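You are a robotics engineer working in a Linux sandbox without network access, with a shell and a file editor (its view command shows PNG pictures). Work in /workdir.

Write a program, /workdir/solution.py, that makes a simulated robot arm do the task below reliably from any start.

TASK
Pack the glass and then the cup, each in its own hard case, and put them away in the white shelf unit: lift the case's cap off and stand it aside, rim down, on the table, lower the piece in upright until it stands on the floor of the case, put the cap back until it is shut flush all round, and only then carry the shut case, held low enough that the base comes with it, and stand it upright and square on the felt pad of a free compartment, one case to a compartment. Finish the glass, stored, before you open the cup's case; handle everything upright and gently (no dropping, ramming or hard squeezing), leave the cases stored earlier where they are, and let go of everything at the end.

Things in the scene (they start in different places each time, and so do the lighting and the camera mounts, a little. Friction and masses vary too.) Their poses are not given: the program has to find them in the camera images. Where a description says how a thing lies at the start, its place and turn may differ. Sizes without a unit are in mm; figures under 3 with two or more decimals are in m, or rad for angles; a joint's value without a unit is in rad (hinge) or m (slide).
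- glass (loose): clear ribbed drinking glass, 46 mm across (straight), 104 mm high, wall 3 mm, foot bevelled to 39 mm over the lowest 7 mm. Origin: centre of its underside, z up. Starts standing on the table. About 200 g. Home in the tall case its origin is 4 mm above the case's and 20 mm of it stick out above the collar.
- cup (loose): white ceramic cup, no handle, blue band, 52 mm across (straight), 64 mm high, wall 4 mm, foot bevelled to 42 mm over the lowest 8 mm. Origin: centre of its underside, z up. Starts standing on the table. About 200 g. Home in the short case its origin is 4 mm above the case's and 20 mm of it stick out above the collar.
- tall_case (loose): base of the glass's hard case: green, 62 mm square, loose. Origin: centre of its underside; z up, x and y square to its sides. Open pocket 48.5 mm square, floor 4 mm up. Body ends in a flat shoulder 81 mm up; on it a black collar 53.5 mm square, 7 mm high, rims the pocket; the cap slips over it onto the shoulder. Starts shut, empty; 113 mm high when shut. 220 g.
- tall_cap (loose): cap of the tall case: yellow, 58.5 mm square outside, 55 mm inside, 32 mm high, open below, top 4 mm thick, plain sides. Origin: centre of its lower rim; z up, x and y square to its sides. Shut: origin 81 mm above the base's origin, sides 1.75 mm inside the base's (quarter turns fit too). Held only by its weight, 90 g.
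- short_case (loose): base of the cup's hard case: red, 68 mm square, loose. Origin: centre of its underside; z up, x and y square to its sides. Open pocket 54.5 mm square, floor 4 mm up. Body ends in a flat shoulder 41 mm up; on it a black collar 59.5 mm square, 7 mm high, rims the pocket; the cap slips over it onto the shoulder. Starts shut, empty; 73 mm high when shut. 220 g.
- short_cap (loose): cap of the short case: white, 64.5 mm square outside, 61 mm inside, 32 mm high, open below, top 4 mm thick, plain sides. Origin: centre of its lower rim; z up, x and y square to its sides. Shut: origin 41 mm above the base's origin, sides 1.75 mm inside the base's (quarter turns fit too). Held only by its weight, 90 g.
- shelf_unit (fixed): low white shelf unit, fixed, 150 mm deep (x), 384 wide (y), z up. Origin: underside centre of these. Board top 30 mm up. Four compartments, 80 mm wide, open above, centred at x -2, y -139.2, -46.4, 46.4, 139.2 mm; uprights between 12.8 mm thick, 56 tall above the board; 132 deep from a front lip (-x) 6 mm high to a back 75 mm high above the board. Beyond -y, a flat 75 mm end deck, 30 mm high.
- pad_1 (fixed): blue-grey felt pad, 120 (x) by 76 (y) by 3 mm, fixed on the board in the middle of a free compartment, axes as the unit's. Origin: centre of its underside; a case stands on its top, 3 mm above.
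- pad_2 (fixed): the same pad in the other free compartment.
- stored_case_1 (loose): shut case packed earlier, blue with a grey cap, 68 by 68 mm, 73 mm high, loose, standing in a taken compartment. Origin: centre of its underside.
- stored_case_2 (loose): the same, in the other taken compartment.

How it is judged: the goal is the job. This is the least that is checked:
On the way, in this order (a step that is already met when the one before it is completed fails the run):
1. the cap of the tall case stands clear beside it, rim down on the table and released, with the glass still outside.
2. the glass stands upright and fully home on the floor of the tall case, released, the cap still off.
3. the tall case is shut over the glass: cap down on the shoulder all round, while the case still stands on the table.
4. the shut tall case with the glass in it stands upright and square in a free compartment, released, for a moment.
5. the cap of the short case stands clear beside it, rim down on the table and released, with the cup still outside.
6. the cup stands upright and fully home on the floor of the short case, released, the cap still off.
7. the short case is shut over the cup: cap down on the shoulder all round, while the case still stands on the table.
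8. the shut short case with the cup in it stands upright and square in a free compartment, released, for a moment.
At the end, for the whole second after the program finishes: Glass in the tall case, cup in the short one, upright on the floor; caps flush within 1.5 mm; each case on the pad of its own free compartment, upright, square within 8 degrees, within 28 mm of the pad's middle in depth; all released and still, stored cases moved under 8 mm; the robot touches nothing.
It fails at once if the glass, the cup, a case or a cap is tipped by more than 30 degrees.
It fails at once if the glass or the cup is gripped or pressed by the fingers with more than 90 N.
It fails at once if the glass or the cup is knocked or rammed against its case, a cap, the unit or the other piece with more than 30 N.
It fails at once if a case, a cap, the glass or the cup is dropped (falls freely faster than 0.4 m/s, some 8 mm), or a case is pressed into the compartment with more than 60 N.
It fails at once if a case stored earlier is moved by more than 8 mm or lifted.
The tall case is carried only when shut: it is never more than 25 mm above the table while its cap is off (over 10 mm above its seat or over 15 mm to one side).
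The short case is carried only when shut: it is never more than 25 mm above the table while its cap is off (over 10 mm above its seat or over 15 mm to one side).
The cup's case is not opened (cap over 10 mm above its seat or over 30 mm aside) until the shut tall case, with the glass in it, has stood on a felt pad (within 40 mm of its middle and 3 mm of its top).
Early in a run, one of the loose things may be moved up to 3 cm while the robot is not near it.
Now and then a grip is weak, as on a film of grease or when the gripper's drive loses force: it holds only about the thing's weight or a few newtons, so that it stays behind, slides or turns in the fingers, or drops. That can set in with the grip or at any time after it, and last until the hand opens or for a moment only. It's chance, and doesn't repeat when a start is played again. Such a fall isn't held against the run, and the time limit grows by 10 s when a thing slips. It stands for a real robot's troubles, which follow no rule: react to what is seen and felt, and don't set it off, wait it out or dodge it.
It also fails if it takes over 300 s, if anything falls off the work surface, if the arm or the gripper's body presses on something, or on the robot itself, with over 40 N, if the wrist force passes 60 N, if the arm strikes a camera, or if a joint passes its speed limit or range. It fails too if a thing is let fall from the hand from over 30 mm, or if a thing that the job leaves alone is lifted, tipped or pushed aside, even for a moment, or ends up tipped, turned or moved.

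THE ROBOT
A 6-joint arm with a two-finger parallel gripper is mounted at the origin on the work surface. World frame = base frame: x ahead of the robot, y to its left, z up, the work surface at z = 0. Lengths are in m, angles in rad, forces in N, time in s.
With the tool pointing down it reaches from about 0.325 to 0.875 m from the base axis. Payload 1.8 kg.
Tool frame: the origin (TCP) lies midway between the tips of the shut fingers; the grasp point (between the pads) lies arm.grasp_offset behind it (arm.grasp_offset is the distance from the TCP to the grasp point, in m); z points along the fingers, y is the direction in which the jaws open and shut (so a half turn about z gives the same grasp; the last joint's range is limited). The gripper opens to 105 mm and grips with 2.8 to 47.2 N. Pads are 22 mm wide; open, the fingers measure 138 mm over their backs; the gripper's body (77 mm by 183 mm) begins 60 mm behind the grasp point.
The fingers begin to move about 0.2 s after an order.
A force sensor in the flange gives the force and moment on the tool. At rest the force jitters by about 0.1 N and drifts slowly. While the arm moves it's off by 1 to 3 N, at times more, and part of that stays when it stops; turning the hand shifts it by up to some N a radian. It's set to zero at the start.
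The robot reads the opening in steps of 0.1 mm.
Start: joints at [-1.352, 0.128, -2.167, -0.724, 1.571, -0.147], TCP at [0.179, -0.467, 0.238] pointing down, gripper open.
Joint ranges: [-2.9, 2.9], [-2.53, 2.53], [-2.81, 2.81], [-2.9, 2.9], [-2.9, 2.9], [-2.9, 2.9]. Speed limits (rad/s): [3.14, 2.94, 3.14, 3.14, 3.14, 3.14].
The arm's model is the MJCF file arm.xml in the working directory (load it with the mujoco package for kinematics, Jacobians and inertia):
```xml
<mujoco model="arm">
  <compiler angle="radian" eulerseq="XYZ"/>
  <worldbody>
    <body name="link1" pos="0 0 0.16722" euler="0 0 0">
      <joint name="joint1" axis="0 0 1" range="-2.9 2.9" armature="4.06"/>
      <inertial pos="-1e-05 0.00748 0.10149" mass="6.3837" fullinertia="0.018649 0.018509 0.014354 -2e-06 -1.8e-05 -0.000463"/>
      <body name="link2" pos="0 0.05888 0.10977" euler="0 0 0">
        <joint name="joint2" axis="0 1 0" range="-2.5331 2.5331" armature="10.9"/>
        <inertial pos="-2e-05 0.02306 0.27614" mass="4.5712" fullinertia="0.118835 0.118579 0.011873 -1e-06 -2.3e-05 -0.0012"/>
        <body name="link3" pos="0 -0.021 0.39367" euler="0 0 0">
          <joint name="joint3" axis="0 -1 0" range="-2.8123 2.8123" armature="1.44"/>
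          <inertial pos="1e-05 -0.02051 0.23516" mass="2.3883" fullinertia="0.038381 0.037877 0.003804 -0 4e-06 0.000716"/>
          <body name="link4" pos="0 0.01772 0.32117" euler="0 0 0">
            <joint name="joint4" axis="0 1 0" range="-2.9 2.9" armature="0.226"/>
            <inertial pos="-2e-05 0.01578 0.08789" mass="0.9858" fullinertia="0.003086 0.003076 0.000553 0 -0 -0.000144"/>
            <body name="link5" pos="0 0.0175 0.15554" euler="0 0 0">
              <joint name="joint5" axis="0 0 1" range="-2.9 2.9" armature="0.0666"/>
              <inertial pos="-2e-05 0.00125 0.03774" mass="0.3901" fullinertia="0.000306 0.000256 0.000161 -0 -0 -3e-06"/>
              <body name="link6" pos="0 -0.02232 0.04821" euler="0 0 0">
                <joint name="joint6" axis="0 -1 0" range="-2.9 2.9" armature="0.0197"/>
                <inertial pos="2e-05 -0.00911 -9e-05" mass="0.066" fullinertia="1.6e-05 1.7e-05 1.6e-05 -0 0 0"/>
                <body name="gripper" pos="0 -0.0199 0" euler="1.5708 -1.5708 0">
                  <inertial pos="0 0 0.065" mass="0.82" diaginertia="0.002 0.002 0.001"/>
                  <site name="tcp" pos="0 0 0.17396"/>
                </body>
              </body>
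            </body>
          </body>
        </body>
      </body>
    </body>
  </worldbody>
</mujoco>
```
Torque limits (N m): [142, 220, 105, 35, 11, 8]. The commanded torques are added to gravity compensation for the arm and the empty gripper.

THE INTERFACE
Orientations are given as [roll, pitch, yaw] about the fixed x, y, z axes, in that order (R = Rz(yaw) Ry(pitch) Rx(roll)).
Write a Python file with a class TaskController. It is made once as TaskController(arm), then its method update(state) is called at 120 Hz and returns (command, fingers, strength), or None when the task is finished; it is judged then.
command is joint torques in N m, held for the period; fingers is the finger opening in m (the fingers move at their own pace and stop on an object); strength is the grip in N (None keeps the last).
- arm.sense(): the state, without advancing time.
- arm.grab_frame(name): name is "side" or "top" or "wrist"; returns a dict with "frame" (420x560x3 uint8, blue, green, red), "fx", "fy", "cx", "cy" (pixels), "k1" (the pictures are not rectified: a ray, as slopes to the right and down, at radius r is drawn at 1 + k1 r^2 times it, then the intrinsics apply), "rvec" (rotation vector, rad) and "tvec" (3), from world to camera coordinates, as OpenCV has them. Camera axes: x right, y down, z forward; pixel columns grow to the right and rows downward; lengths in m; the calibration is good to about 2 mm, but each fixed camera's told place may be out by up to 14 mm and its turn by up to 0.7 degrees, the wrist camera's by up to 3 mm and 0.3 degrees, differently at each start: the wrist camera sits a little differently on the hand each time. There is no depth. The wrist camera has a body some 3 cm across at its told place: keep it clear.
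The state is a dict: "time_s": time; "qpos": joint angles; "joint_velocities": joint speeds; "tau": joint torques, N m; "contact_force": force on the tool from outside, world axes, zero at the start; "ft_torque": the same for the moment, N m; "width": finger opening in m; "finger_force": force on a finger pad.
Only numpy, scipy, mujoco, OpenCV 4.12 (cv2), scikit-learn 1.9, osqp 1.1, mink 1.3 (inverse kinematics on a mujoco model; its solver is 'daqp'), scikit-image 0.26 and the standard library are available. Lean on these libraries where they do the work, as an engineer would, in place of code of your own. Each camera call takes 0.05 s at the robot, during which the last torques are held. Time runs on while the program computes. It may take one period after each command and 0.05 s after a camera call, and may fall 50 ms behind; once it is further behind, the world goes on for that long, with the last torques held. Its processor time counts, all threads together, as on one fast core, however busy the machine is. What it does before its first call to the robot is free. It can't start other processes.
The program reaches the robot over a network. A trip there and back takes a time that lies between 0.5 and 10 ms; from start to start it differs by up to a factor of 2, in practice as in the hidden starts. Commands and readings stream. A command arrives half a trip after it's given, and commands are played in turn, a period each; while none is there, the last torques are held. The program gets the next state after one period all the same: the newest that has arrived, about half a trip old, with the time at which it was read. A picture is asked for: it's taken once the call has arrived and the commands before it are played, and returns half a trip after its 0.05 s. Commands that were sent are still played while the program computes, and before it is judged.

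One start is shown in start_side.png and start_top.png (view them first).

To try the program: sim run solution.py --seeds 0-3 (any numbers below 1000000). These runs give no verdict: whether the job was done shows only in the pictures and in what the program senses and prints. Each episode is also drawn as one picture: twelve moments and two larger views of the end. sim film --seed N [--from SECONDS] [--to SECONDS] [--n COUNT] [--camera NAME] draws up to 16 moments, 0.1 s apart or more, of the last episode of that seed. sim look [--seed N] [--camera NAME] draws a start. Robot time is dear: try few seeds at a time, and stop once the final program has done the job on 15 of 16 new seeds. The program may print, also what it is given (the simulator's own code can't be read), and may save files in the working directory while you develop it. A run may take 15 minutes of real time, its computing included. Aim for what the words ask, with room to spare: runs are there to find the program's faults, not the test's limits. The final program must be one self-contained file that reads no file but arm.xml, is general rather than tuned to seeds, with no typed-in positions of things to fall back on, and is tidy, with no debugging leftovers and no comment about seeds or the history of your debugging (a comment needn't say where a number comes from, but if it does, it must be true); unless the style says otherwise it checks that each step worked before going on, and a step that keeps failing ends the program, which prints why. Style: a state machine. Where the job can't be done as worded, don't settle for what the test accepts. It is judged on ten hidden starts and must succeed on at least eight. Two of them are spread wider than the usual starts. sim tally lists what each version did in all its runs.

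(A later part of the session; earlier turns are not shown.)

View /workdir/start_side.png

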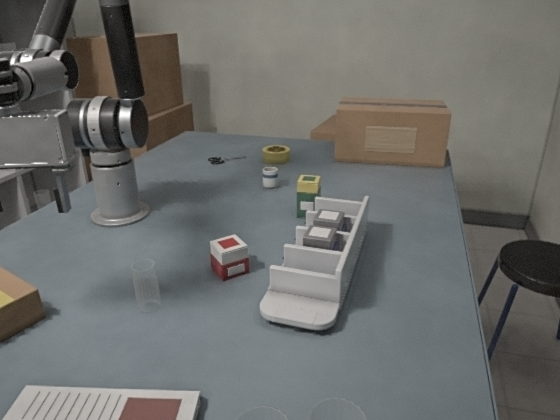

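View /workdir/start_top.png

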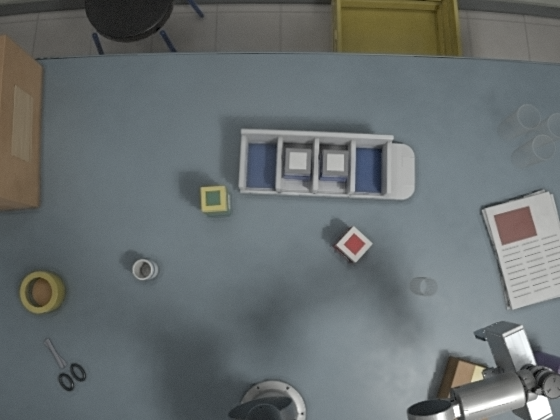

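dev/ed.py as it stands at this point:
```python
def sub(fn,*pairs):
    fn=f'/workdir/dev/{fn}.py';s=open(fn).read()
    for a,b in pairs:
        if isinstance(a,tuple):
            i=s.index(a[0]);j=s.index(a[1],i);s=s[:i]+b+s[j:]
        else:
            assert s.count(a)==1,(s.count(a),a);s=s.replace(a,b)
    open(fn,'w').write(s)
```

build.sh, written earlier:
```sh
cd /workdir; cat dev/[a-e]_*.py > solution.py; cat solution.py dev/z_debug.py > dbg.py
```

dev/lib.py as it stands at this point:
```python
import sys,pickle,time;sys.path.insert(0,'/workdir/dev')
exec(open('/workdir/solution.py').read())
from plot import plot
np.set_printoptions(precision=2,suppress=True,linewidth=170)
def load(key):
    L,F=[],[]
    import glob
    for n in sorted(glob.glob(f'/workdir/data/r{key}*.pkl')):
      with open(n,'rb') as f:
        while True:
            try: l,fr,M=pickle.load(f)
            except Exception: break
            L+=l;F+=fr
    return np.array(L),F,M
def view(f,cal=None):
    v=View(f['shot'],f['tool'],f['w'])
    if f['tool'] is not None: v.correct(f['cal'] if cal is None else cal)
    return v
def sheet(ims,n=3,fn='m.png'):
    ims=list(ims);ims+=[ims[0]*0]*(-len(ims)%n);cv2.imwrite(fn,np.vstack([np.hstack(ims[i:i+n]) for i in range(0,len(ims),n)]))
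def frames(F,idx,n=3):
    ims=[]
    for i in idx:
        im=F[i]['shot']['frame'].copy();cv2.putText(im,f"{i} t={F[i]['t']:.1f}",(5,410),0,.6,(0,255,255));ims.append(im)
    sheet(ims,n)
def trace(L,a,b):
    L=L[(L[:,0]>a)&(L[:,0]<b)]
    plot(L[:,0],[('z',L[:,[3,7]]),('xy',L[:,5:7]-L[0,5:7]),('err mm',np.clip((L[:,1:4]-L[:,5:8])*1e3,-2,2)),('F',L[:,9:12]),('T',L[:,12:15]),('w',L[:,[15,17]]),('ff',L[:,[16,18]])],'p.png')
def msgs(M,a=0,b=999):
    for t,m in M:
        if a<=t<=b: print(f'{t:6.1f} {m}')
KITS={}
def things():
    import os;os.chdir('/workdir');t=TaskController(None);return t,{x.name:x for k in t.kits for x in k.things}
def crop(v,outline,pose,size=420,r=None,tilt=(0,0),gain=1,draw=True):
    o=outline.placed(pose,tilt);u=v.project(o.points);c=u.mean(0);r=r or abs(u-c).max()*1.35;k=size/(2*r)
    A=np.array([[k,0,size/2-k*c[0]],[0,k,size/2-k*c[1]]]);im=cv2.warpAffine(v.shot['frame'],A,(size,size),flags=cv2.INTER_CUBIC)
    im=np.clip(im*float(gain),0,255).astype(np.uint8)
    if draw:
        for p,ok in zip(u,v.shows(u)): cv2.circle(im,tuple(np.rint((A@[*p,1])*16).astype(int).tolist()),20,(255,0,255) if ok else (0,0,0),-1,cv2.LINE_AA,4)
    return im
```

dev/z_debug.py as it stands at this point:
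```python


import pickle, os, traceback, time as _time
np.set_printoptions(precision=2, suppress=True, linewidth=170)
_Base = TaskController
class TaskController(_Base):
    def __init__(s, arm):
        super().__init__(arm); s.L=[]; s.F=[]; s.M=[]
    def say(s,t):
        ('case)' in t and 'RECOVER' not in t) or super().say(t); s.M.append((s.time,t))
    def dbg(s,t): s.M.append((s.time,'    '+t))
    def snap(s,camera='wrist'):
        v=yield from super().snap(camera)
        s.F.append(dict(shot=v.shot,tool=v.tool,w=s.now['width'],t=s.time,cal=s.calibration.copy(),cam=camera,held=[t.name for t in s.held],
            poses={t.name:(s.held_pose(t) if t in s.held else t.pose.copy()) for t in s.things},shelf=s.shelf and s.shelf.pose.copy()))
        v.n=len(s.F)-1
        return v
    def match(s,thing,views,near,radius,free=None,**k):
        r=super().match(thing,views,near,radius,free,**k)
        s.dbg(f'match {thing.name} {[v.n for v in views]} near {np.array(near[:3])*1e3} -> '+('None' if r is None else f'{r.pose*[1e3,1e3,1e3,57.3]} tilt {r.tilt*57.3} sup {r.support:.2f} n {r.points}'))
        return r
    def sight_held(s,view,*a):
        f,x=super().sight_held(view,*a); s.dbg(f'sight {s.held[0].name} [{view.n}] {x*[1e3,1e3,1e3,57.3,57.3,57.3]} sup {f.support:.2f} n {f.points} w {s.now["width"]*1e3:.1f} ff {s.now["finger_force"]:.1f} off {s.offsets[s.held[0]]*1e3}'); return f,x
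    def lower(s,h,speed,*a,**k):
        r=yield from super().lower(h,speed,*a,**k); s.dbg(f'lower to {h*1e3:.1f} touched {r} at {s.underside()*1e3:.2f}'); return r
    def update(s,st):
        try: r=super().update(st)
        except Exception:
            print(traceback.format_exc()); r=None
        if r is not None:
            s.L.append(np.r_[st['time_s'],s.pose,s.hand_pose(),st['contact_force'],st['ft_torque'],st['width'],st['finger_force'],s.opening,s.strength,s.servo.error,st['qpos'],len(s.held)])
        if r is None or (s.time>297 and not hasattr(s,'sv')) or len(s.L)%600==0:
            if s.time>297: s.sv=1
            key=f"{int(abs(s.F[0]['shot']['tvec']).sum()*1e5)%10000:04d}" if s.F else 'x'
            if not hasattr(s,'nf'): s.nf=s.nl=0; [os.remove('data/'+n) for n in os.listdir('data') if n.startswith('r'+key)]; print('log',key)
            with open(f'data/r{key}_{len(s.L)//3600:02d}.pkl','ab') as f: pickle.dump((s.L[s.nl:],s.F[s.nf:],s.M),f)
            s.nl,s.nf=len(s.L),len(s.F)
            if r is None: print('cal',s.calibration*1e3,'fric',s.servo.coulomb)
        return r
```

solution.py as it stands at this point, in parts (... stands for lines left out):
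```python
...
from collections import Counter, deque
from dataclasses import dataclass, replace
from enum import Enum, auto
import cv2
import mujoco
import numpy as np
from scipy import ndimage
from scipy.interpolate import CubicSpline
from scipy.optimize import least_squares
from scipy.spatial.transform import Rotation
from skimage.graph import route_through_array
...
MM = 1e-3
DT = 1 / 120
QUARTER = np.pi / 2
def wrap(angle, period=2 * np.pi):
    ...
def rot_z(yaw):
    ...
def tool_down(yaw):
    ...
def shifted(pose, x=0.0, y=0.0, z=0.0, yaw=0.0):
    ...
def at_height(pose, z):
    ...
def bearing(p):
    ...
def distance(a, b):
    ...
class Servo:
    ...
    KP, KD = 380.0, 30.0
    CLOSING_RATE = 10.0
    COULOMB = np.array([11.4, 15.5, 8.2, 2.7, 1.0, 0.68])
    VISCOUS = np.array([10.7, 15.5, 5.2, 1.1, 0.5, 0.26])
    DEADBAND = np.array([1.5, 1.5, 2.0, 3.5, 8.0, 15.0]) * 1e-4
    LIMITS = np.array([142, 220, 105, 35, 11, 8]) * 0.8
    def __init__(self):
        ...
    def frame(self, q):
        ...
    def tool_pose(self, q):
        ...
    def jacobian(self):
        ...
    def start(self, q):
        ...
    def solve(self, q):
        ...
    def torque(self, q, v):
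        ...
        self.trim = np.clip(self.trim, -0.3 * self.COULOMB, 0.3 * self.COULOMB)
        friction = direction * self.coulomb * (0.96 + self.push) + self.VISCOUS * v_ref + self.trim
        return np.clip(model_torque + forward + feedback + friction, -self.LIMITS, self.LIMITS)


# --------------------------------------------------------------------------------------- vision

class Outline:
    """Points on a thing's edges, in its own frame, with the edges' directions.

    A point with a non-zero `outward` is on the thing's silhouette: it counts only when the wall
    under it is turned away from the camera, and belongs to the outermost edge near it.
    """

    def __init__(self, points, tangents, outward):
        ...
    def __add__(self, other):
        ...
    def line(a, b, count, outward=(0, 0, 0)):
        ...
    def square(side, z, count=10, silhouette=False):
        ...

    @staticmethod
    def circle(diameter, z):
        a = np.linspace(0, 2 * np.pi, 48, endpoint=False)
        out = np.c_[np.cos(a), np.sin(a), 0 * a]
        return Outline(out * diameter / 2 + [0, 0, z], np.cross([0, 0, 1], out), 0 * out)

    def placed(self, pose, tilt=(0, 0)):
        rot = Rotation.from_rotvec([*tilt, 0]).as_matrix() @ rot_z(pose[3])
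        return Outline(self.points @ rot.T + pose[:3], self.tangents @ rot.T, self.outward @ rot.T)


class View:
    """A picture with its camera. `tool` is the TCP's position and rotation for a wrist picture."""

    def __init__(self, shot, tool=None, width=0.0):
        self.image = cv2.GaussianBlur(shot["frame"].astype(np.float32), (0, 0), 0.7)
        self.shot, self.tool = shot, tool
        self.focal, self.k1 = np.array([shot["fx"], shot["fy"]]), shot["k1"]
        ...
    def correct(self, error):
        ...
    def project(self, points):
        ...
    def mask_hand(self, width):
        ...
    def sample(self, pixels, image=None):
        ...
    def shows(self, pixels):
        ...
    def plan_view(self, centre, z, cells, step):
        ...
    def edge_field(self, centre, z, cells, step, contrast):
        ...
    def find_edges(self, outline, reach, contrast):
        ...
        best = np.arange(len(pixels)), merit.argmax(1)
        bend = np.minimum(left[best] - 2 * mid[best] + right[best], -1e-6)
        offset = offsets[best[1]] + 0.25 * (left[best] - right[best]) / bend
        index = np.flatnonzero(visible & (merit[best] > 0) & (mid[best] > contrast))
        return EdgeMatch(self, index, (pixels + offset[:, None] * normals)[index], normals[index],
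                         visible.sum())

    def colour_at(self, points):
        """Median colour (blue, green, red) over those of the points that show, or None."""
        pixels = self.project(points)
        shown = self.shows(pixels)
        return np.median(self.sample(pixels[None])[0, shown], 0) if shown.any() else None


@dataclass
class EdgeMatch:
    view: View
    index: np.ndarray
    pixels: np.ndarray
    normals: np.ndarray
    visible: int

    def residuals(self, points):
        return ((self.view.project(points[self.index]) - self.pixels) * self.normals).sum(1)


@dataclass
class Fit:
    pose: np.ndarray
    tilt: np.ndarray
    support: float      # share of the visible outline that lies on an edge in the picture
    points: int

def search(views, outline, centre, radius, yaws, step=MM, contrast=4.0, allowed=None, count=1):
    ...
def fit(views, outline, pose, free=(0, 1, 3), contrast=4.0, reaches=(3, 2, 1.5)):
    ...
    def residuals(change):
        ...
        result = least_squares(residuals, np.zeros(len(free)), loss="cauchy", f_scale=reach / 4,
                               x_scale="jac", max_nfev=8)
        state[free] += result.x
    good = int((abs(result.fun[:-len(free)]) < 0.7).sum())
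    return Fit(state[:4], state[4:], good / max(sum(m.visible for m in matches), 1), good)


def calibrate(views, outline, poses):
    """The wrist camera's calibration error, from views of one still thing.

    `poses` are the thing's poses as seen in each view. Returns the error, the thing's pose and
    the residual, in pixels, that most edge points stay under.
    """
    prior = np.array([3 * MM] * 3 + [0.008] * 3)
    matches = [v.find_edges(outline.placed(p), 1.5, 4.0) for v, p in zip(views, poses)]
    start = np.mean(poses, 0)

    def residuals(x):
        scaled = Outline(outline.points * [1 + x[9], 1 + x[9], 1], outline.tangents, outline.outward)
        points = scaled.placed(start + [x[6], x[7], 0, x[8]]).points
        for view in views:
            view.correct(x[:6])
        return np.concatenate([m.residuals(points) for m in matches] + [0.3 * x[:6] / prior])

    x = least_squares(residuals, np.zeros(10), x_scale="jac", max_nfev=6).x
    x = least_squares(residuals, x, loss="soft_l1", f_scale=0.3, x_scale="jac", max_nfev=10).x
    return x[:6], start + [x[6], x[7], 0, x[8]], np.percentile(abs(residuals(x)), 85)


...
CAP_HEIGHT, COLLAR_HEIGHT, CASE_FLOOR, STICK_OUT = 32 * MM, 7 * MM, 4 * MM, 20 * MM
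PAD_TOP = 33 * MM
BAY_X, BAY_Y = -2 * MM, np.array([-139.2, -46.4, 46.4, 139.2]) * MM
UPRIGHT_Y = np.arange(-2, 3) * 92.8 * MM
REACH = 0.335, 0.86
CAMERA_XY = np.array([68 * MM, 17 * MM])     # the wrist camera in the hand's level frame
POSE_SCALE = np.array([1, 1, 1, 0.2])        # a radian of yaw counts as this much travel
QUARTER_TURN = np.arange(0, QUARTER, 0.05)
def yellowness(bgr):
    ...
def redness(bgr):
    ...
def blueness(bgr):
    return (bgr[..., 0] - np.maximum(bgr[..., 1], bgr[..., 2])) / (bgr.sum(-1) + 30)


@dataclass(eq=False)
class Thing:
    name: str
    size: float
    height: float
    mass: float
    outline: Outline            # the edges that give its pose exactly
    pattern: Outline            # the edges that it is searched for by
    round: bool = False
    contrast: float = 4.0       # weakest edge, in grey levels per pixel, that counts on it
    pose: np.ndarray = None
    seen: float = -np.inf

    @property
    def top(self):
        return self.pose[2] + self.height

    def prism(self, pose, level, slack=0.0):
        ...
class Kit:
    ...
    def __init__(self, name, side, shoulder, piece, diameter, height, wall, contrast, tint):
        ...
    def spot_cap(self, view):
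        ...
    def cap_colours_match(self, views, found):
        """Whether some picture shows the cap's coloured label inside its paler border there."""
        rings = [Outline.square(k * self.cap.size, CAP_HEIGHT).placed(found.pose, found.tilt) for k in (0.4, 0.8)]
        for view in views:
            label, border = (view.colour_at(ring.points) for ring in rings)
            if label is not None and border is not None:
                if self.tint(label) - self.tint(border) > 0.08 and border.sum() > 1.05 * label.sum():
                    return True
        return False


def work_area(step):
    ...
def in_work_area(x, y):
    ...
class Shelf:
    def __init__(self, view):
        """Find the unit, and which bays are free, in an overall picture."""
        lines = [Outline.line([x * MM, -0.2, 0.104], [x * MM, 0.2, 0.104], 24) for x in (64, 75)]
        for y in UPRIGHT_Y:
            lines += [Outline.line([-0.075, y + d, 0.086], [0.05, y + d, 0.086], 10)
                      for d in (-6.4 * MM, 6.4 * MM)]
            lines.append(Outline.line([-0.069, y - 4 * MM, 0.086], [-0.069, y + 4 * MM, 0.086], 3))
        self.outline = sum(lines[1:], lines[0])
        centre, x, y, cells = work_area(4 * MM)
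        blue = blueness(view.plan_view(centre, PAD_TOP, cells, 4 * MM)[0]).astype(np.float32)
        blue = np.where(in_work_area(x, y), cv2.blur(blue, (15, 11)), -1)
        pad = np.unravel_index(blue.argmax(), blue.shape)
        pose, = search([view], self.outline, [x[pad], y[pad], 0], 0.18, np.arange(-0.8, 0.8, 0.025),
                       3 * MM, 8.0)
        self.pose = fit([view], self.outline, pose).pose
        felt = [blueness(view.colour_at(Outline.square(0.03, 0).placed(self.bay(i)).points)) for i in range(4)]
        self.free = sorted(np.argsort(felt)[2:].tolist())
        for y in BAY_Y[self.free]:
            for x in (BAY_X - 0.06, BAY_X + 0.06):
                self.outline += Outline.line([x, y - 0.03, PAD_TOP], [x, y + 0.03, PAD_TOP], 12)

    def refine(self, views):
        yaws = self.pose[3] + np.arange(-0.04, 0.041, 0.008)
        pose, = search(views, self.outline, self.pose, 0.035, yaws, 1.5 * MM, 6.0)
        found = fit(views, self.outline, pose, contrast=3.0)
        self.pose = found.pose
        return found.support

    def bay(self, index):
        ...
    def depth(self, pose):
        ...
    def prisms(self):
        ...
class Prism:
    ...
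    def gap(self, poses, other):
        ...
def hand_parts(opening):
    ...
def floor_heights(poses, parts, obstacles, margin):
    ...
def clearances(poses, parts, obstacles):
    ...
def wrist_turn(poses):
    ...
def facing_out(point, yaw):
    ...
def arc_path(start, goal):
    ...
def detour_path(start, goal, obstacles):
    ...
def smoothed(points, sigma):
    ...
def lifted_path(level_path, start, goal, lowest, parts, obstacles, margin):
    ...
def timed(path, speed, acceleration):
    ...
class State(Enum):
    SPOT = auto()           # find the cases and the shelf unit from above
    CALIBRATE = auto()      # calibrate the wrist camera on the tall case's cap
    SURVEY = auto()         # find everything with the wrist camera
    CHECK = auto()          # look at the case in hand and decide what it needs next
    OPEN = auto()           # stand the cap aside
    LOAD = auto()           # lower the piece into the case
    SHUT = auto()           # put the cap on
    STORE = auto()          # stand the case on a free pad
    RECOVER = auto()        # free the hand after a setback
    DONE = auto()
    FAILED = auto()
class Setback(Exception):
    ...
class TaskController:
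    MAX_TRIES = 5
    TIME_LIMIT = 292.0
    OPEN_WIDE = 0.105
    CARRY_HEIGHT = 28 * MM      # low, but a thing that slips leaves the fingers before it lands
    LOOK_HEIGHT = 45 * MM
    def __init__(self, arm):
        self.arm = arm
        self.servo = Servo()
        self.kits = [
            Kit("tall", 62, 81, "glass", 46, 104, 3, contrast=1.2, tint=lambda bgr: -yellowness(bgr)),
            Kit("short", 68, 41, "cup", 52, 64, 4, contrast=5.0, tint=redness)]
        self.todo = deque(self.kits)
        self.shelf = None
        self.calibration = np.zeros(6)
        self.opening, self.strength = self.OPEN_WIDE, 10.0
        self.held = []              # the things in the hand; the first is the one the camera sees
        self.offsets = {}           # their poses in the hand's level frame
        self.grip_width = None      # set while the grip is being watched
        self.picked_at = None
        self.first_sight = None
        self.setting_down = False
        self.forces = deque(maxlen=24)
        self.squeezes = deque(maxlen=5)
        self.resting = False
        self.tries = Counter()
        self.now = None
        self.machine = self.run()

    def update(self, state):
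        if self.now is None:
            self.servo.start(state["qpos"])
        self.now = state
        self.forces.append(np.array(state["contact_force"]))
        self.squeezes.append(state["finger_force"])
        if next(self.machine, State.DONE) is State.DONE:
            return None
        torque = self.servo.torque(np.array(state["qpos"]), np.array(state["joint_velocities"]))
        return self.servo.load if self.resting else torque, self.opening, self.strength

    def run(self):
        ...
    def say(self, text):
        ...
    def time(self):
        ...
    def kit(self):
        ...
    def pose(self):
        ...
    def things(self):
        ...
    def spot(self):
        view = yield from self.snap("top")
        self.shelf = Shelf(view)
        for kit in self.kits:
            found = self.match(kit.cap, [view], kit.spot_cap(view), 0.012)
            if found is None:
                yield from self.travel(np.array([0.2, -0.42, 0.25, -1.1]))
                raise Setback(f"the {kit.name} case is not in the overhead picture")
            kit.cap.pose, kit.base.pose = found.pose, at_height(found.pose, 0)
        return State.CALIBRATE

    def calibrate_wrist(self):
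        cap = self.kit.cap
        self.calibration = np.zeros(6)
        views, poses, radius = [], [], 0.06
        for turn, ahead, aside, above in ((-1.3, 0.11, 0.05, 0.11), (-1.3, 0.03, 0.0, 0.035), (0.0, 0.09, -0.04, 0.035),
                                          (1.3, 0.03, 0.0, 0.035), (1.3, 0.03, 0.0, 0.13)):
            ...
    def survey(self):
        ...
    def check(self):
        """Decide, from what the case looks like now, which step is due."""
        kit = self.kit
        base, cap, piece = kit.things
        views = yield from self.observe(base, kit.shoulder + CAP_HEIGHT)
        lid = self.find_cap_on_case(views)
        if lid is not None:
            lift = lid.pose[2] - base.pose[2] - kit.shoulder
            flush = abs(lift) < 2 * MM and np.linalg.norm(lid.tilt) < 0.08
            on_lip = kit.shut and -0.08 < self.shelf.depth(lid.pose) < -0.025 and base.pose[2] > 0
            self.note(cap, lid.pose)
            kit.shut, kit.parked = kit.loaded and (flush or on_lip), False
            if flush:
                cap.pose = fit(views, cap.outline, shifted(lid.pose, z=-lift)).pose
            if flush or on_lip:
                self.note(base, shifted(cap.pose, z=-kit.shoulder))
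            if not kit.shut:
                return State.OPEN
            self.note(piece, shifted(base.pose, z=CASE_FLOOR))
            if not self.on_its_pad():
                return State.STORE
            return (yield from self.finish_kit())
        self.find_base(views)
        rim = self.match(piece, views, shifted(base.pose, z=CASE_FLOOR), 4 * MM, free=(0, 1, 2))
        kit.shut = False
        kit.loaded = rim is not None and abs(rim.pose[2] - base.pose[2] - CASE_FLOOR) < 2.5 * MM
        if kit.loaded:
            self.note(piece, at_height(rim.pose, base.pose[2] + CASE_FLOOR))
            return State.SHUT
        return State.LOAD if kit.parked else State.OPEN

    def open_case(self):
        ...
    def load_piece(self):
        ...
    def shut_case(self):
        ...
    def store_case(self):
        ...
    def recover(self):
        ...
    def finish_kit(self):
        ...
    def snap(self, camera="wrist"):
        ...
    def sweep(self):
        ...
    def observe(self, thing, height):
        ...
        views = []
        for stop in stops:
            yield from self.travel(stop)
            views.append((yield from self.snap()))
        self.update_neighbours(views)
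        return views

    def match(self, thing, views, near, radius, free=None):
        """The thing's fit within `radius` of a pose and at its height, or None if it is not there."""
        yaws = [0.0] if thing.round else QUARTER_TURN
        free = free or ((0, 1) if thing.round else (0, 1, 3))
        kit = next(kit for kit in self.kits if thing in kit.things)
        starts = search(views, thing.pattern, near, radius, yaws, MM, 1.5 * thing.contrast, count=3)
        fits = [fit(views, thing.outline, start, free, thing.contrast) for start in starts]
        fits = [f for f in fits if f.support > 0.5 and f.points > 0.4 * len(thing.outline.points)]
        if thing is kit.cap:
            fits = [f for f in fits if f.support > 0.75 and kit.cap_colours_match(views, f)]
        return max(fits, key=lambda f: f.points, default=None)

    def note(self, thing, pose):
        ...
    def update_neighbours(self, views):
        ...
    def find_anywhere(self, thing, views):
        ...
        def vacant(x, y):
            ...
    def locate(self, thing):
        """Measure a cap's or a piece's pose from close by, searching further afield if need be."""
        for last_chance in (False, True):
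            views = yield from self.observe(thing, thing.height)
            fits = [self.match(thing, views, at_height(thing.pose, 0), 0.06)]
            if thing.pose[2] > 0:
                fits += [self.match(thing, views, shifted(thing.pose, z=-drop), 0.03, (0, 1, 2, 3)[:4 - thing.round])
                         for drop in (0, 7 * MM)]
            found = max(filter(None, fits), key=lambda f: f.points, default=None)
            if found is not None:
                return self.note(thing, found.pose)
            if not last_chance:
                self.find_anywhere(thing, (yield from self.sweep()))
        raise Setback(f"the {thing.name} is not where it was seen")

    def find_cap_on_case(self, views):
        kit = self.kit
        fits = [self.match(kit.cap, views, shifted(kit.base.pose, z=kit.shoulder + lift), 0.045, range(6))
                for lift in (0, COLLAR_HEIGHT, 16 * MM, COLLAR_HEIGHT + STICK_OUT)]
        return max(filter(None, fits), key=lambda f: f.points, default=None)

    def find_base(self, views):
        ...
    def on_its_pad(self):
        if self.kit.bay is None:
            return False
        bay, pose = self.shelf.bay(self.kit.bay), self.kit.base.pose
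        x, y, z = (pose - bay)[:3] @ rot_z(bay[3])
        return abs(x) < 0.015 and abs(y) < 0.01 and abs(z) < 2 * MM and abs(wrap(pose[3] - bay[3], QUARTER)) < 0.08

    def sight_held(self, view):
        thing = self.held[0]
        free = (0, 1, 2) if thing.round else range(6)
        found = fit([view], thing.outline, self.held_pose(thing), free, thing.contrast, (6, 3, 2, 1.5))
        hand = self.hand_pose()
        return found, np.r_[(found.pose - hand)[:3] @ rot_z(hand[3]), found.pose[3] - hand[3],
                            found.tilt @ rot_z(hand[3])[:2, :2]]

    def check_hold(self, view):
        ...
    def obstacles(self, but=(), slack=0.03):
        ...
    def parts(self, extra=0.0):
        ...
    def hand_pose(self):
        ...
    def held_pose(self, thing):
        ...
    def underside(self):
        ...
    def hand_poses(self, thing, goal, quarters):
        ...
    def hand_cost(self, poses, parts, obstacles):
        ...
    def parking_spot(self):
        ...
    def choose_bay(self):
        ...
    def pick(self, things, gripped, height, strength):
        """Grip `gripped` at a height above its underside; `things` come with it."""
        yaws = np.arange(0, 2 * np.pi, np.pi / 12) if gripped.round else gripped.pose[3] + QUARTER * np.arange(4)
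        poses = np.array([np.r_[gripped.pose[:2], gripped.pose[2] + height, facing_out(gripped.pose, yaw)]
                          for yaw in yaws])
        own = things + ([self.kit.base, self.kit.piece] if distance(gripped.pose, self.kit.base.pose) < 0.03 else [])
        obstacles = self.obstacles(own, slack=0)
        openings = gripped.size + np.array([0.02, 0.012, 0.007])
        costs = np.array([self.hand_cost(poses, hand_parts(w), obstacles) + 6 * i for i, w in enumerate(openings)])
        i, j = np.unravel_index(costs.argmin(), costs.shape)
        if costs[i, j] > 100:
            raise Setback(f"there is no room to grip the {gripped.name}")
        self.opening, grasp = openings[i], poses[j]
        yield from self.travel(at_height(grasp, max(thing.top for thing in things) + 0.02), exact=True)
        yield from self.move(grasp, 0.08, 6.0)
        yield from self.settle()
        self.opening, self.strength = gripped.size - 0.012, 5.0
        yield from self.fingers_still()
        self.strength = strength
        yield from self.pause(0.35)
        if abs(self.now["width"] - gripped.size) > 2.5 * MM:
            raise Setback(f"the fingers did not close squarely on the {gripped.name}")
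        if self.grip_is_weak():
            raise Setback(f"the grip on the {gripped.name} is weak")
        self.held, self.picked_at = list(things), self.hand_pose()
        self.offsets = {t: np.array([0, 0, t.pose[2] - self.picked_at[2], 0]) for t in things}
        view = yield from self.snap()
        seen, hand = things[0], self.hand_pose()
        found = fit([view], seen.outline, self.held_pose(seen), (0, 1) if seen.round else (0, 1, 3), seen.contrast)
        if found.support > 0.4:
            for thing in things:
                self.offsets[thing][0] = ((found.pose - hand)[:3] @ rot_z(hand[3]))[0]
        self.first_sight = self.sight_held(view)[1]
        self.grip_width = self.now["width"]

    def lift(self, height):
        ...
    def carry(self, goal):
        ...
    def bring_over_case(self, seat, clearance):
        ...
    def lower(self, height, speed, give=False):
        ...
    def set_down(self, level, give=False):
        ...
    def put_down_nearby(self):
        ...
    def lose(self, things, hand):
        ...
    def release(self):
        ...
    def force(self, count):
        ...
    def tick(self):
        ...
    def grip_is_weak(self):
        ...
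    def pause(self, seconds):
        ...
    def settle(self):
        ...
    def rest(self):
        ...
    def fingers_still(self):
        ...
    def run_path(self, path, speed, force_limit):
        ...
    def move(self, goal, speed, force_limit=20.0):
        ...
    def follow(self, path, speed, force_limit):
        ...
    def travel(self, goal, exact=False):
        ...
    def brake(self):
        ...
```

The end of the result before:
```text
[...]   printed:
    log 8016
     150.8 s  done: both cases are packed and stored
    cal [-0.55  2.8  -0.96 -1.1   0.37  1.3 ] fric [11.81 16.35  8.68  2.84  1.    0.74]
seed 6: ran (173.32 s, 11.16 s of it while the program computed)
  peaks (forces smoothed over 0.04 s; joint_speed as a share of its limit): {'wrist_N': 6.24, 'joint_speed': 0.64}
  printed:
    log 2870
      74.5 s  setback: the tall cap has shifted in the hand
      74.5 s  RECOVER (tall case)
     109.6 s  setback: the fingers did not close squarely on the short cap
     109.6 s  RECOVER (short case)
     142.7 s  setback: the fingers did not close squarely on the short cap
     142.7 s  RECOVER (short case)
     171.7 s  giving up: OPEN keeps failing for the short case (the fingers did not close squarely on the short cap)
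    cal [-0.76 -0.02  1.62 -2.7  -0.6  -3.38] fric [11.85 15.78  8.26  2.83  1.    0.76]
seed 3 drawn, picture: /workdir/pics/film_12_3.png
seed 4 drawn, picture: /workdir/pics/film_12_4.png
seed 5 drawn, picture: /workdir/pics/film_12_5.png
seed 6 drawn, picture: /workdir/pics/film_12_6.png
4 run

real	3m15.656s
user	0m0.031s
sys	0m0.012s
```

```bash
cd /workdir; python - <<'E'
exec(open('dev/lib.py').read())
L,F,M=load('8511');msgs(M,0,8);a=[f['shot']['frame'] for f in F[:6]]
L,F,M=load('2870');msgs([m for m in M if 'None' not in m[1]],68,135)
i=[k for k,f in enumerate(F) if f['t']>94][0];print(i)
sheet(a[:6]+[f['shot']['frame'] for f in F[i:i+6]])
E
```

View /workdir/m.png

```text
   0.0 SPOT (tall case)
   0.4     match tall cap [0] near [512. 100.  81.] -> [513.76 100.03  81.    14.26] tilt [0. 0.] sup 1.00 n 56
   0.4     match short cap [0] near [426. -44.  41.] -> [425.46 -44.52  41.    66.4 ] tilt [0. 0.] sup 1.00 n 56
   0.4 CALIBRATE (tall case)
   3.7     match tall cap [1] near [513.76 100.03  81.  ] -> [521.98  99.22  81.    14.87] tilt [0. 0.] sup 1.00 n 56
   4.7     match tall cap [2] near [521.98  99.22  81.  ] -> None
   4.7 setback: the tall cap is not in the wrist picture
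   4.7 SPOT (tall case)
   4.8     match tall cap [3] near [512. 102.  81.] -> None
   7.6 setback: the tall case is not in the overhead picture
   7.6 SPOT (tall case)
   7.7     match tall cap [4] near [512. 100.  81.] -> [513.76 100.05  81.    14.44] tilt [0. 0.] sup 1.00 n 56
   7.7     match short cap [4] near [426. -44.  41.] -> [425.48 -44.47  41.    66.43] tilt [0. 0.] sup 1.00 n 56
   7.7 CALIBRATE (tall case)
  68.4     match tall cap [32, 33] near [418.03 137.83  81.  ] -> [417.8  137.83  81.    32.92] tilt [0. 0.] sup 0.93 n 104
  68.4     match tall cap [32, 33] near [417.64 137.76  81.  ] -> [416.92 138.71  79.84  32.88] tilt [2.01 1.32] sup 0.98 n 110
  68.4     match tall cap [32, 33] near [417.64 137.76  88.  ] -> [416.79 138.96  79.88  32.85] tilt [2.47 1.56] sup 0.98 n 110
  68.4 STORE (tall case)
  71.6     sight tall cap [34] [-0.84 -0.61 18.51  0.49 -0.47 -0.06] sup 1.00 n 23 w 61.9 ff 28.0 off [-0.1   0.   20.06  0.  ]
  72.4     sight tall cap [35] [-0.94 -0.54 18.54  0.45 -0.34  0.08] sup 1.00 n 23 w 61.9 ff 28.0 off [-0.1   0.   20.06  0.  ]
  74.5     sight tall cap [36] [-3.53  0.75 12.79  0.1   1.76 -0.62] sup 0.93 n 25 w 61.9 ff 28.0 off [-0.1   0.   20.06  7.84]
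  74.5 setback: the tall cap has shifted in the hand
  74.5 RECOVER (tall case)
  75.7     lower to 25.0 touched False at 25.08
  77.0     lower to -3.0 touched True at 6.54
  78.3 CHECK (tall case)
  80.1     match cup [37, 38] near [503.48 -67.57   0.  ] -> [502.93 -68.39   0.     0.  ] tilt [0. 0.] sup 0.92 n 116
  80.1     match tall cap [37, 38] near [515.31  55.21  81.  ] -> [513.14  55.46  80.34  87.96] tilt [0.85 3.39] sup 1.00 n 112
  80.1     match tall cap [37, 38] near [515.31  55.21  88.  ] -> [513.19  55.47  80.34  -2.03] tilt [0.87 3.29] sup 1.00 n 112
  80.1     match tall cap [37, 38] near [515.31  55.21  97.  ] -> [513.17  55.43  80.34  -2.02] tilt [0.8  3.34] sup 1.00 n 112
  80.1 STORE (tall case)
  83.2     sight tall cap [39] [-0.59 -0.03 18.68 -0.38  0.29 -0.1 ] sup 1.00 n 23 w 61.9 ff 28.0 off [-0.02  0.   19.99  0.  ]
  84.1     sight tall cap [40] [-0.59  0.09 18.74 -0.48  0.48 -0.09] sup 1.00 n 23 w 61.9 ff 28.0 off [-0.02  0.   19.99  0.  ]
  85.0     sight tall cap [41] [-0.66  0.16 18.71 -0.52  0.57  0.02] sup 1.00 n 23 w 61.9 ff 28.0 off [-0.02  0.   19.99 -8.46]
  87.5     lower to 37.0 touched False at 37.02
  88.4     lower to 30.0 touched True at 33.07
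  89.7 CHECK (tall case)
  91.4     match cup [42, 43] near [502.93 -68.39   0.  ] -> [502.6  -68.18   0.     0.  ] tilt [0. 0.] sup 0.94 n 85
  91.4     match tall cap [42, 43] near [650.44  51.03 114.  ] -> [648.31  51.   112.92  -1.61] tilt [0.2  3.03] sup 1.00 n 112
  91.4     match tall cap [42, 43] near [650.44  51.03 121.  ] -> [648.31  50.99 112.92  -1.62] tilt [0.19 3.02] sup 1.00 n 112
  91.4     match tall cap [42, 43] near [650.44  51.03 130.  ] -> [648.45  51.31 112.94  -1.58] tilt [0.71 2.76] sup 1.00 n 112
  91.4 CHECK (short case)
  94.7     match short cap [44, 45] near [367.33 385.15  41.  ] -> [367.1  384.77  40.42  60.72] tilt [-0.29  0.15] sup 1.00 n 112
  94.7     match short cap [44, 45] near [367.33 385.15  48.  ] -> [367.09 384.78  40.41  60.72] tilt [-0.26  0.15] sup 1.00 n 112
  94.7     match short cap [44, 45] near [367.33 385.15  57.  ] -> [366.88 384.92  40.43  60.69] tilt [-0.02  0.55] sup 1.00 n 112
  94.7 OPEN (short case)
  97.6     sight short cap [46] [ -0.42  -0.34 -10.5    0.19  -0.36   0.4 ] sup 1.00 n 56 w 64.5 ff 12.0 off [ 0.1   0.   -9.92  0.  ]
  98.2     sight short cap [47] [ -0.43  -0.4  -10.52   0.21  -0.47   0.38] sup 1.00 n 56 w 64.5 ff 12.0 off [ 0.1   0.   -9.92  0.  ]
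 101.0     lower to 4.0 touched False at 3.99
 101.8     lower to -3.0 touched True at -0.01
 104.7     match short cap [48, 49] near [469.62 275.15   0.  ] -> [469.28 275.04   0.    30.14] tilt [0. 0.] sup 1.00 n 112
 104.7 CHECK (short case)
 106.6     match short cap [50, 51] near [469.28 275.04   0.  ] -> [469.07 275.11   0.    30.11] tilt [0. 0.] sup 1.00 n 112
 106.6     match short cap [50, 51] near [367.21 385.    41.  ] -> [366.84 384.07  44.57  60.75] tilt [-7.91  3.26] sup 0.78 n 87
 106.6 OPEN (short case)
 109.6 setback: the fingers did not close squarely on the short cap
 109.6 RECOVER (short case)
 111.0 CHECK (short case)
 112.7     match short case [52, 53] near [367.21 385.     0.  ] -> [367.53 385.7    0.    60.8 ] tilt [0. 0.] sup 0.79 n 77
 112.7 OPEN (short case)
 122.2     match short cap [56, 57, 58, 59, 60, 61] near [470. 276.   0.] -> [469.34 275.11   0.    30.18] tilt [0. 0.] sup 0.92 n 185
 127.3     match short cap [62, 63] near [469.34 275.11   0.  ] -> [469.2  275.01   0.    30.14] tilt [0. 0.] sup 1.00 n 112
 129.8     sight short cap [64] [ -0.56  -0.09 -10.48   0.03  -0.01   0.45] sup 1.00 n 56 w 64.5 ff 12.0 off [ -0.09   0.   -10.     0.  ]
 130.7     sight short cap [65] [ -0.5   -0.06 -10.45   0.03   0.07   0.38] sup 1.00 n 56 w 64.5 ff 12.0 off [ -0.09   0.   -10.     0.  ]
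 133.3     lower to 4.0 touched False at 4.04
 134.2     lower to -3.0 touched True at -0.06
45
```

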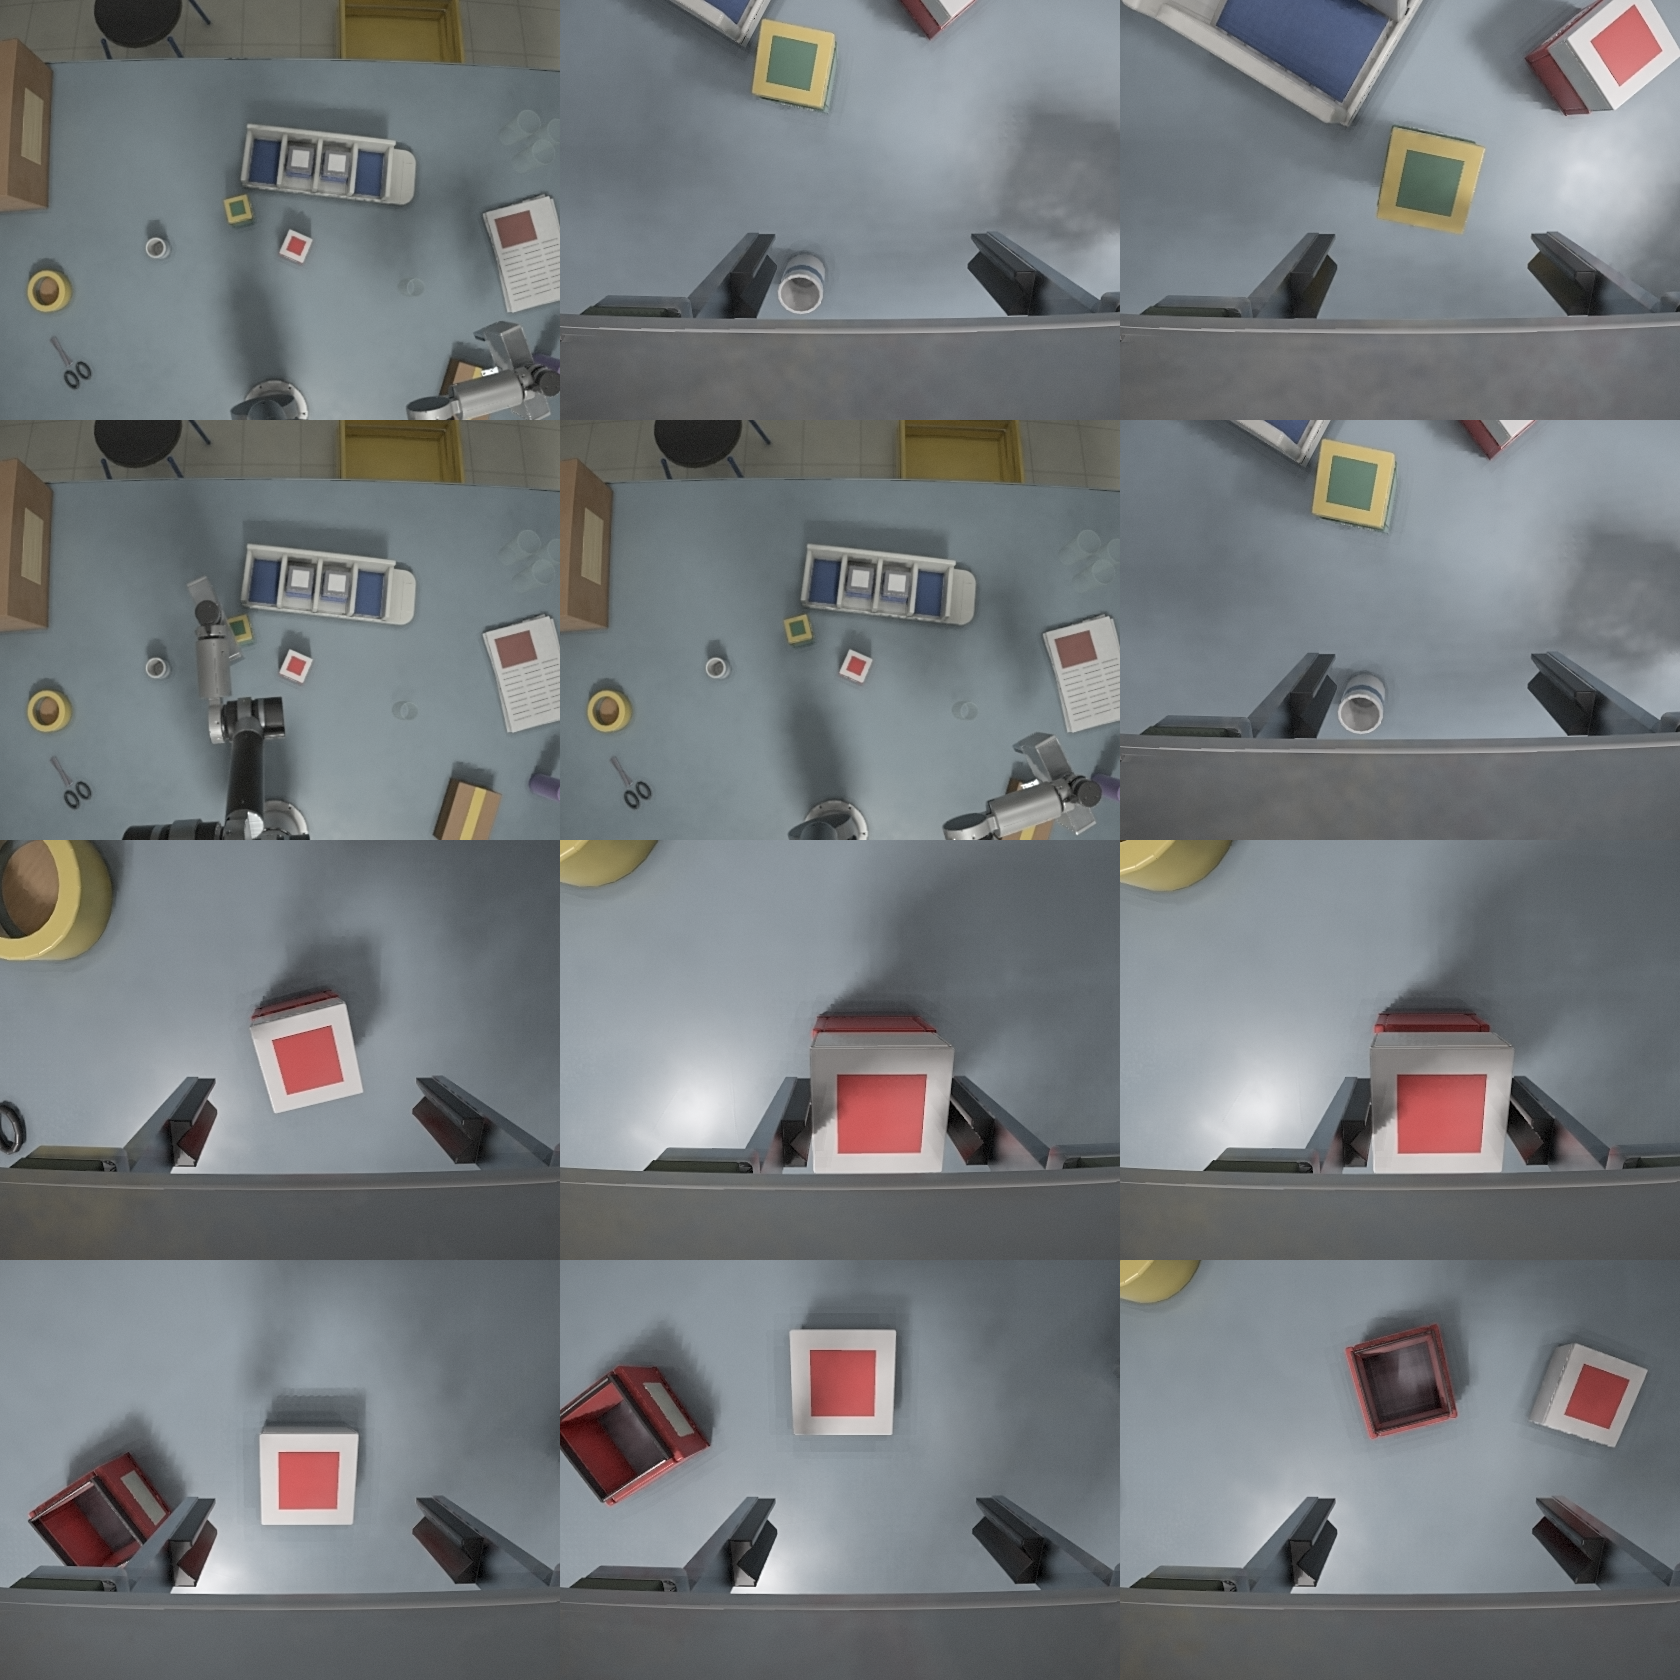

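```bash
cd /workdir; python - <<'E'
import sys;sys.path.insert(0,'/workdir/dev')
from ed import sub
sub('c_vision',
(("    def placed(","class View"),'''    def placed(self, pose, tilt=(0, 0), growth=0.0):
        rot = Rotation.from_rotvec([*tilt, 0]).as_matrix() @ rot_z(pose[3])
        points = self.points * [1 + growth, 1 + growth, 1]
        return Outline(points @ rot.T + pose[:3], self.tangents @ rot.T, self.outward @ rot.T)


'''),
(("    def colour_at","@dataclass\nclass EdgeMatch"),'''    def colours_at(self, points):
        """The colours (blue, green, red) of those of the points that show."""
        pixels = self.project(points)
        return self.sample(pixels[None])[0, self.shows(pixels)]


'''),
(("def fit(","def calibrate"),'''def fit(views, outline, pose, free, contrast=4.0, reaches=(3, 2, 1.5)):
    """Refine the `free` ones of a pose's coordinates on the edges in the pictures."""
    state, free = np.r_[pose, 0, 0, 0], list(free)

    def residuals(change):
        trial = state.copy()
        trial[free] += change
        points = outline.placed(trial[:4], trial[4:6], trial[SIZE]).points
        return np.concatenate([m.residuals(points) for m in matches] + [[50 * trial[SIZE]], 20 * change])

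    for reach in reaches:
        placed = outline.placed(state[:4], state[4:6], state[SIZE])
        matches = [view.find_edges(placed, reach, contrast) for view in views]
        result = least_squares(residuals, np.zeros(len(free)), loss="cauchy", f_scale=reach / 4,
                               x_scale="jac", max_nfev=8)
        state[free] += result.x
    good = int((abs(result.fun[:-1 - len(free)]) < 0.7).sum())
    return Fit(state[:4], state[4:6], good / max(sum(m.visible for m in matches), 1), good)


'''),
("""        scaled = Outline(outline.points * [1 + x[9], 1 + x[9], 1], outline.tangents, outline.outward)
        points = scaled.placed(start + [x[6], x[7], 0, x[8]]).points
""","""        points = outline.placed(start + [x[6], x[7], 0, x[8]], growth=x[9]).points
"""),
("v.find_edges(outline.placed(p), 1.5, 4.0)","v.find_edges(outline.placed(p), 2, 4.0)"),
("\nclass Outline:","""
# What a fit can vary. SIZE takes up the little by which blur makes an outline look too big or small.
X, Y, Z, YAW, TILT_X, TILT_Y, SIZE = range(7)


class Outline:"""),
)
sub('d_scene',
(("            label, border = (view.colour_at","        return False"),'''            label, border = (view.colours_at(ring.points) for ring in rings)
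            if min(len(label), len(border)) >= 20 and border.mean() > label.mean():
                if np.percentile(self.tint(label), 15) - np.percentile(self.tint(border), 85) > 0.06:
                    return True
'''),
("fit([view], self.outline, pose).pose","fit([view], self.outline, pose, (X, Y, YAW)).pose"),
("        felt = [blueness(view.colour_at(Outline.square(0.03, 0).placed(self.bay(i)).points)) for i in range(4)]","        patch = Outline.square(0.03, 0)\n        felt = [np.median(blueness(view.colours_at(patch.placed(self.bay(i)).points))) for i in range(4)]"),
("fit(views, self.outline, pose, contrast=3.0)","fit(views, self.outline, pose, (X, Y, YAW), 3.0)"),
("    @property\n    def top(self):","""    @property
    def sliding(self):
        \"\"\"The coordinates that are free while it stands on a known level.\"\"\"
        return (X, Y) if self.round else (X, Y, YAW, SIZE)

    @property
    def top(self):"""),
)
sub('e_task',
("near, radius, free=None):","near, radius, also_free=()):"),
("        free = free or ((0, 1) if thing.round else (0, 1, 3))\n","        free = thing.sliding + also_free\n"),
("4 * MM, free=(0, 1, 2))","4 * MM, (Z,))"),
("0.03, (0, 1, 2, 3)[:4 - thing.round])","0.03, (Z,))"),
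("0.045, range(6))","0.045, (Z, TILT_X, TILT_Y))"),
("(0, 1, 2) if thing.round else range(6)","(X, Y, Z) if thing.round else (X, Y, Z, YAW, TILT_X, TILT_Y)"),
("(0, 1) if seen.round else (0, 1, 3), seen","seen.sliding, seen"),
("shifted(lid.pose, z=-lift)).pose","shifted(lid.pose, z=-lift), cap.sliding).pose"),
("""        view = yield from self.snap("top")
""","""        if self.shelf is not None:
            yield from self.travel(self.home)
        view = yield from self.snap("top")
"""),
("                yield from self.travel(np.array([0.2, -0.42, 0.25, -1.1]))\n",""),
("            self.servo.start(state[\"qpos\"])\n","            self.servo.start(state[\"qpos\"])\n            self.home = self.pose.copy()\n"),
("        self.now = None\n","        self.now = self.home = None\n"),
)
sub('z_debug',("free=None,**k","free=(),**k"))
E
sh dev/build.sh; python - <<'E'
exec(open('dev/lib.py').read())
T,th=things()
def show(n,f): print(n,'None') if f is None else print(n,f.pose*[1e3,1e3,1e3,57.3],f.tilt*57.3,round(f.support,2),f.points)
L,F,M=load('8511');show('s4',T.match(th['tall cap'],[view(F[2])],np.array([.522,.099,.081,0]),.04))
for key in ('2870','0972','8016','9443','3673'):
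  L,F,M=load(key);print(key)
  ts=[(t,m) for t,m in M if m.startswith('CHECK')]
  for t,m in ts:
    i=[k for k,f in enumerate(F) if f['t']>t][:2]
    if len(i)<2: continue
    k=T.kits['short' in m];T.todo=deque([k]);k.base.pose=F[i[0]]['poses'][k.base.name]
    V=[view(F[j]) for j in i];f=T.find_cap_on_case(V)
    if f: show(f'{t:.0f} {m} cap',f)
    else: show(f'{t:.0f} {m} base',T.match(k.base,V,k.base.pose,.045))
E
```

```text
s4 [522.82  97.99  81.    15.13] [0. 0.] 1.0 56
2870
17 CHECK (tall case) cap [417.2  137.29  80.91  33.02] [-0.62  0.76] 1.0 112
32 CHECK (tall case) base [417.57 137.74   0.    33.09] [0. 0.] 0.94 92
51 CHECK (tall case) base [417.51 137.72   0.    33.09] [0. 0.] 0.92 90
67 CHECK (tall case) cap [416.95 137.53  80.47  33.02] [-0.27  1.37] 1.0 112
78 CHECK (tall case) cap [514.18  54.8   80.74  87.98] [-0.46  1.47] 1.0 112
90 CHECK (tall case) cap [649.61  50.46 113.46  -1.53] [-0.93  0.59] 1.0 112
91 CHECK (short case) cap [367.02 384.52  40.84  60.73] [-0.85  0.33] 1.0 112
105 CHECK (short case) base [367.28 385.34   0.    60.69] [0. 0.] 0.86 84
111 CHECK (short case) base [367.53 385.7    0.    60.77] [0. 0.] 0.81 79
138 CHECK (short case) base [367.3  385.43   0.    60.71] [0. 0.] 0.86 84
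144 CHECK (short case) base [367.37 385.38   0.    60.72] [0. 0.] 0.79 77
169 CHECK (short case) base [367.26 385.34   0.    60.78] [0. 0.] 0.83 81
0972
15 CHECK (tall case) cap [ 454.21 -401.81   81.15   37.54] [1.51 0.12] 1.0 112
32 CHECK (tall case) base [ 454.3  -402.78    0.     37.55] [0. 0.] 0.82 80
46 CHECK (tall case) cap [ 453.51 -401.65   81.47   37.05] [1.97 1.43] 1.0 112
62 CHECK (tall case) cap [656.15 133.88 114.07   1.21] [ 1.13 -0.35] 1.0 112
64 CHECK (short case) cap [472.91 -93.33  41.13  34.44] [0.26 0.11] 1.0 112
78 CHECK (short case) base [473.28 -93.47   0.    34.46] [0. 0.] 0.81 79
94 CHECK (short case) base [473.34 -93.39   0.    34.46] [0. 0.] 0.68 57
109 CHECK (short case) cap [473.08 -92.63  41.25  34.21] [1.62 0.32] 1.0 112
122 CHECK (short case) cap [658.13  40.78  73.95   1.09] [ 0.88 -0.54] 1.0 112
8016
17 CHECK (tall case) cap [530.07 347.6   80.9   50.29] [-0.76  0.7 ] 1.0 112
34 CHECK (tall case) base [530.34 348.03   0.    50.39] [0. 0.] 0.86 84
54 CHECK (tall case) base [530.41 348.16   0.    50.48] [0. 0.] 0.7 69
69 CHECK (tall case) cap [529.9  348.67  81.49  50.23] [0.75 0.93] 1.0 112
86 CHECK (tall case) cap [553.6  -57.51 114.1   86.93] [-1.44 -0.46] 1.0 112
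87 CHECK (short case) cap [382.4  251.24  41.01  61.37] [-0.64 -0.18] 1.0 112
101 CHECK (short case) base [382.52 251.3    0.    61.17] [0. 0.] 0.83 81
121 CHECK (short case) base [382.36 251.55   0.    61.33] [0. 0.] 0.65 64
136 CHECK (short case) cap [381.28 251.7   41.39  60.91] [-0.05  1.73] 1.0 112
148 CHECK (short case) cap [567.37 221.32  73.92  87.08] [-0.42  0.76] 1.0 112
9443
16 CHECK (tall case) cap [ 348.26 -255.08   80.96   15.54] [-0.03  0.31] 1.0 112
33 CHECK (tall case) base [ 348.48 -254.93    0.     15.53] [0. 0.] 0.83 70
51 CHECK (tall case) base [ 348.43 -254.97    0.     15.49] [0. 0.] 0.8 67
66 CHECK (tall case) cap [ 348.12 -255.03   80.71   15.43] [0.32 0.83] 1.0 112
78 CHECK (tall case) cap [708.36 -55.35 113.67   5.82] [ 1.88 -0.3 ] 1.0 112
80 CHECK (short case) cap [ 534.27 -401.78   40.9    86.27] [-0.38  0.43] 1.0 112
92 CHECK (short case) base [ 534.65 -401.63    0.     86.14] [0. 0.] 0.7 69
98 CHECK (short case) base [ 534.58 -401.65    0.     86.26] [0. 0.] 0.91 89
104 CHECK (short case) base [ 534.64 -401.72    0.     86.22] [0. 0.] 0.93 91
109 CHECK (short case) base [ 534.64 -401.68    0.     86.14] [0. 0.] 0.9 88
115 CHECK (short case) base [ 534.59 -401.68    0.     86.44] [0. 0.] 0.92 90
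3673
17 CHECK (tall case) cap [534.7  181.9   81.26  63.07] [ 0.79 -0.07] 1.0 112
33 CHECK (tall case) base [534.74 181.7    0.    63.16] [0. 0.] 0.9 76
48 CHECK (tall case) base [534.73 181.74   0.    63.05] [0. 0.] 0.92 77
63 CHECK (tall case) cap [534.23 182.2   80.33  63.25] [1.1  1.37] 1.0 112
76 CHECK (tall case) cap [616.05 -45.94 113.83  84.18] [1.77 0.94] 1.0 112
77 CHECK (short case) cap [ 444.54 -296.58   40.86   71.88] [0.27 1.07] 1.0 112
89 CHECK (short case) base [ 445.34 -296.62    0.     71.95] [0. 0.] 0.9 88
95 CHECK (short case) base [ 445.33 -296.62    0.     71.88] [0. 0.] 0.92 90
101 CHECK (short case) base [ 445.33 -296.76    0.     72.03] [0. 0.] 0.84 82
107 CHECK (short case) base [ 445.27 -296.78    0.     71.94] [0. 0.] 0.83 81
112 CHECK (short case) base [ 445.29 -296.78    0.     72.03] [0. 0.] 0.85 83
```

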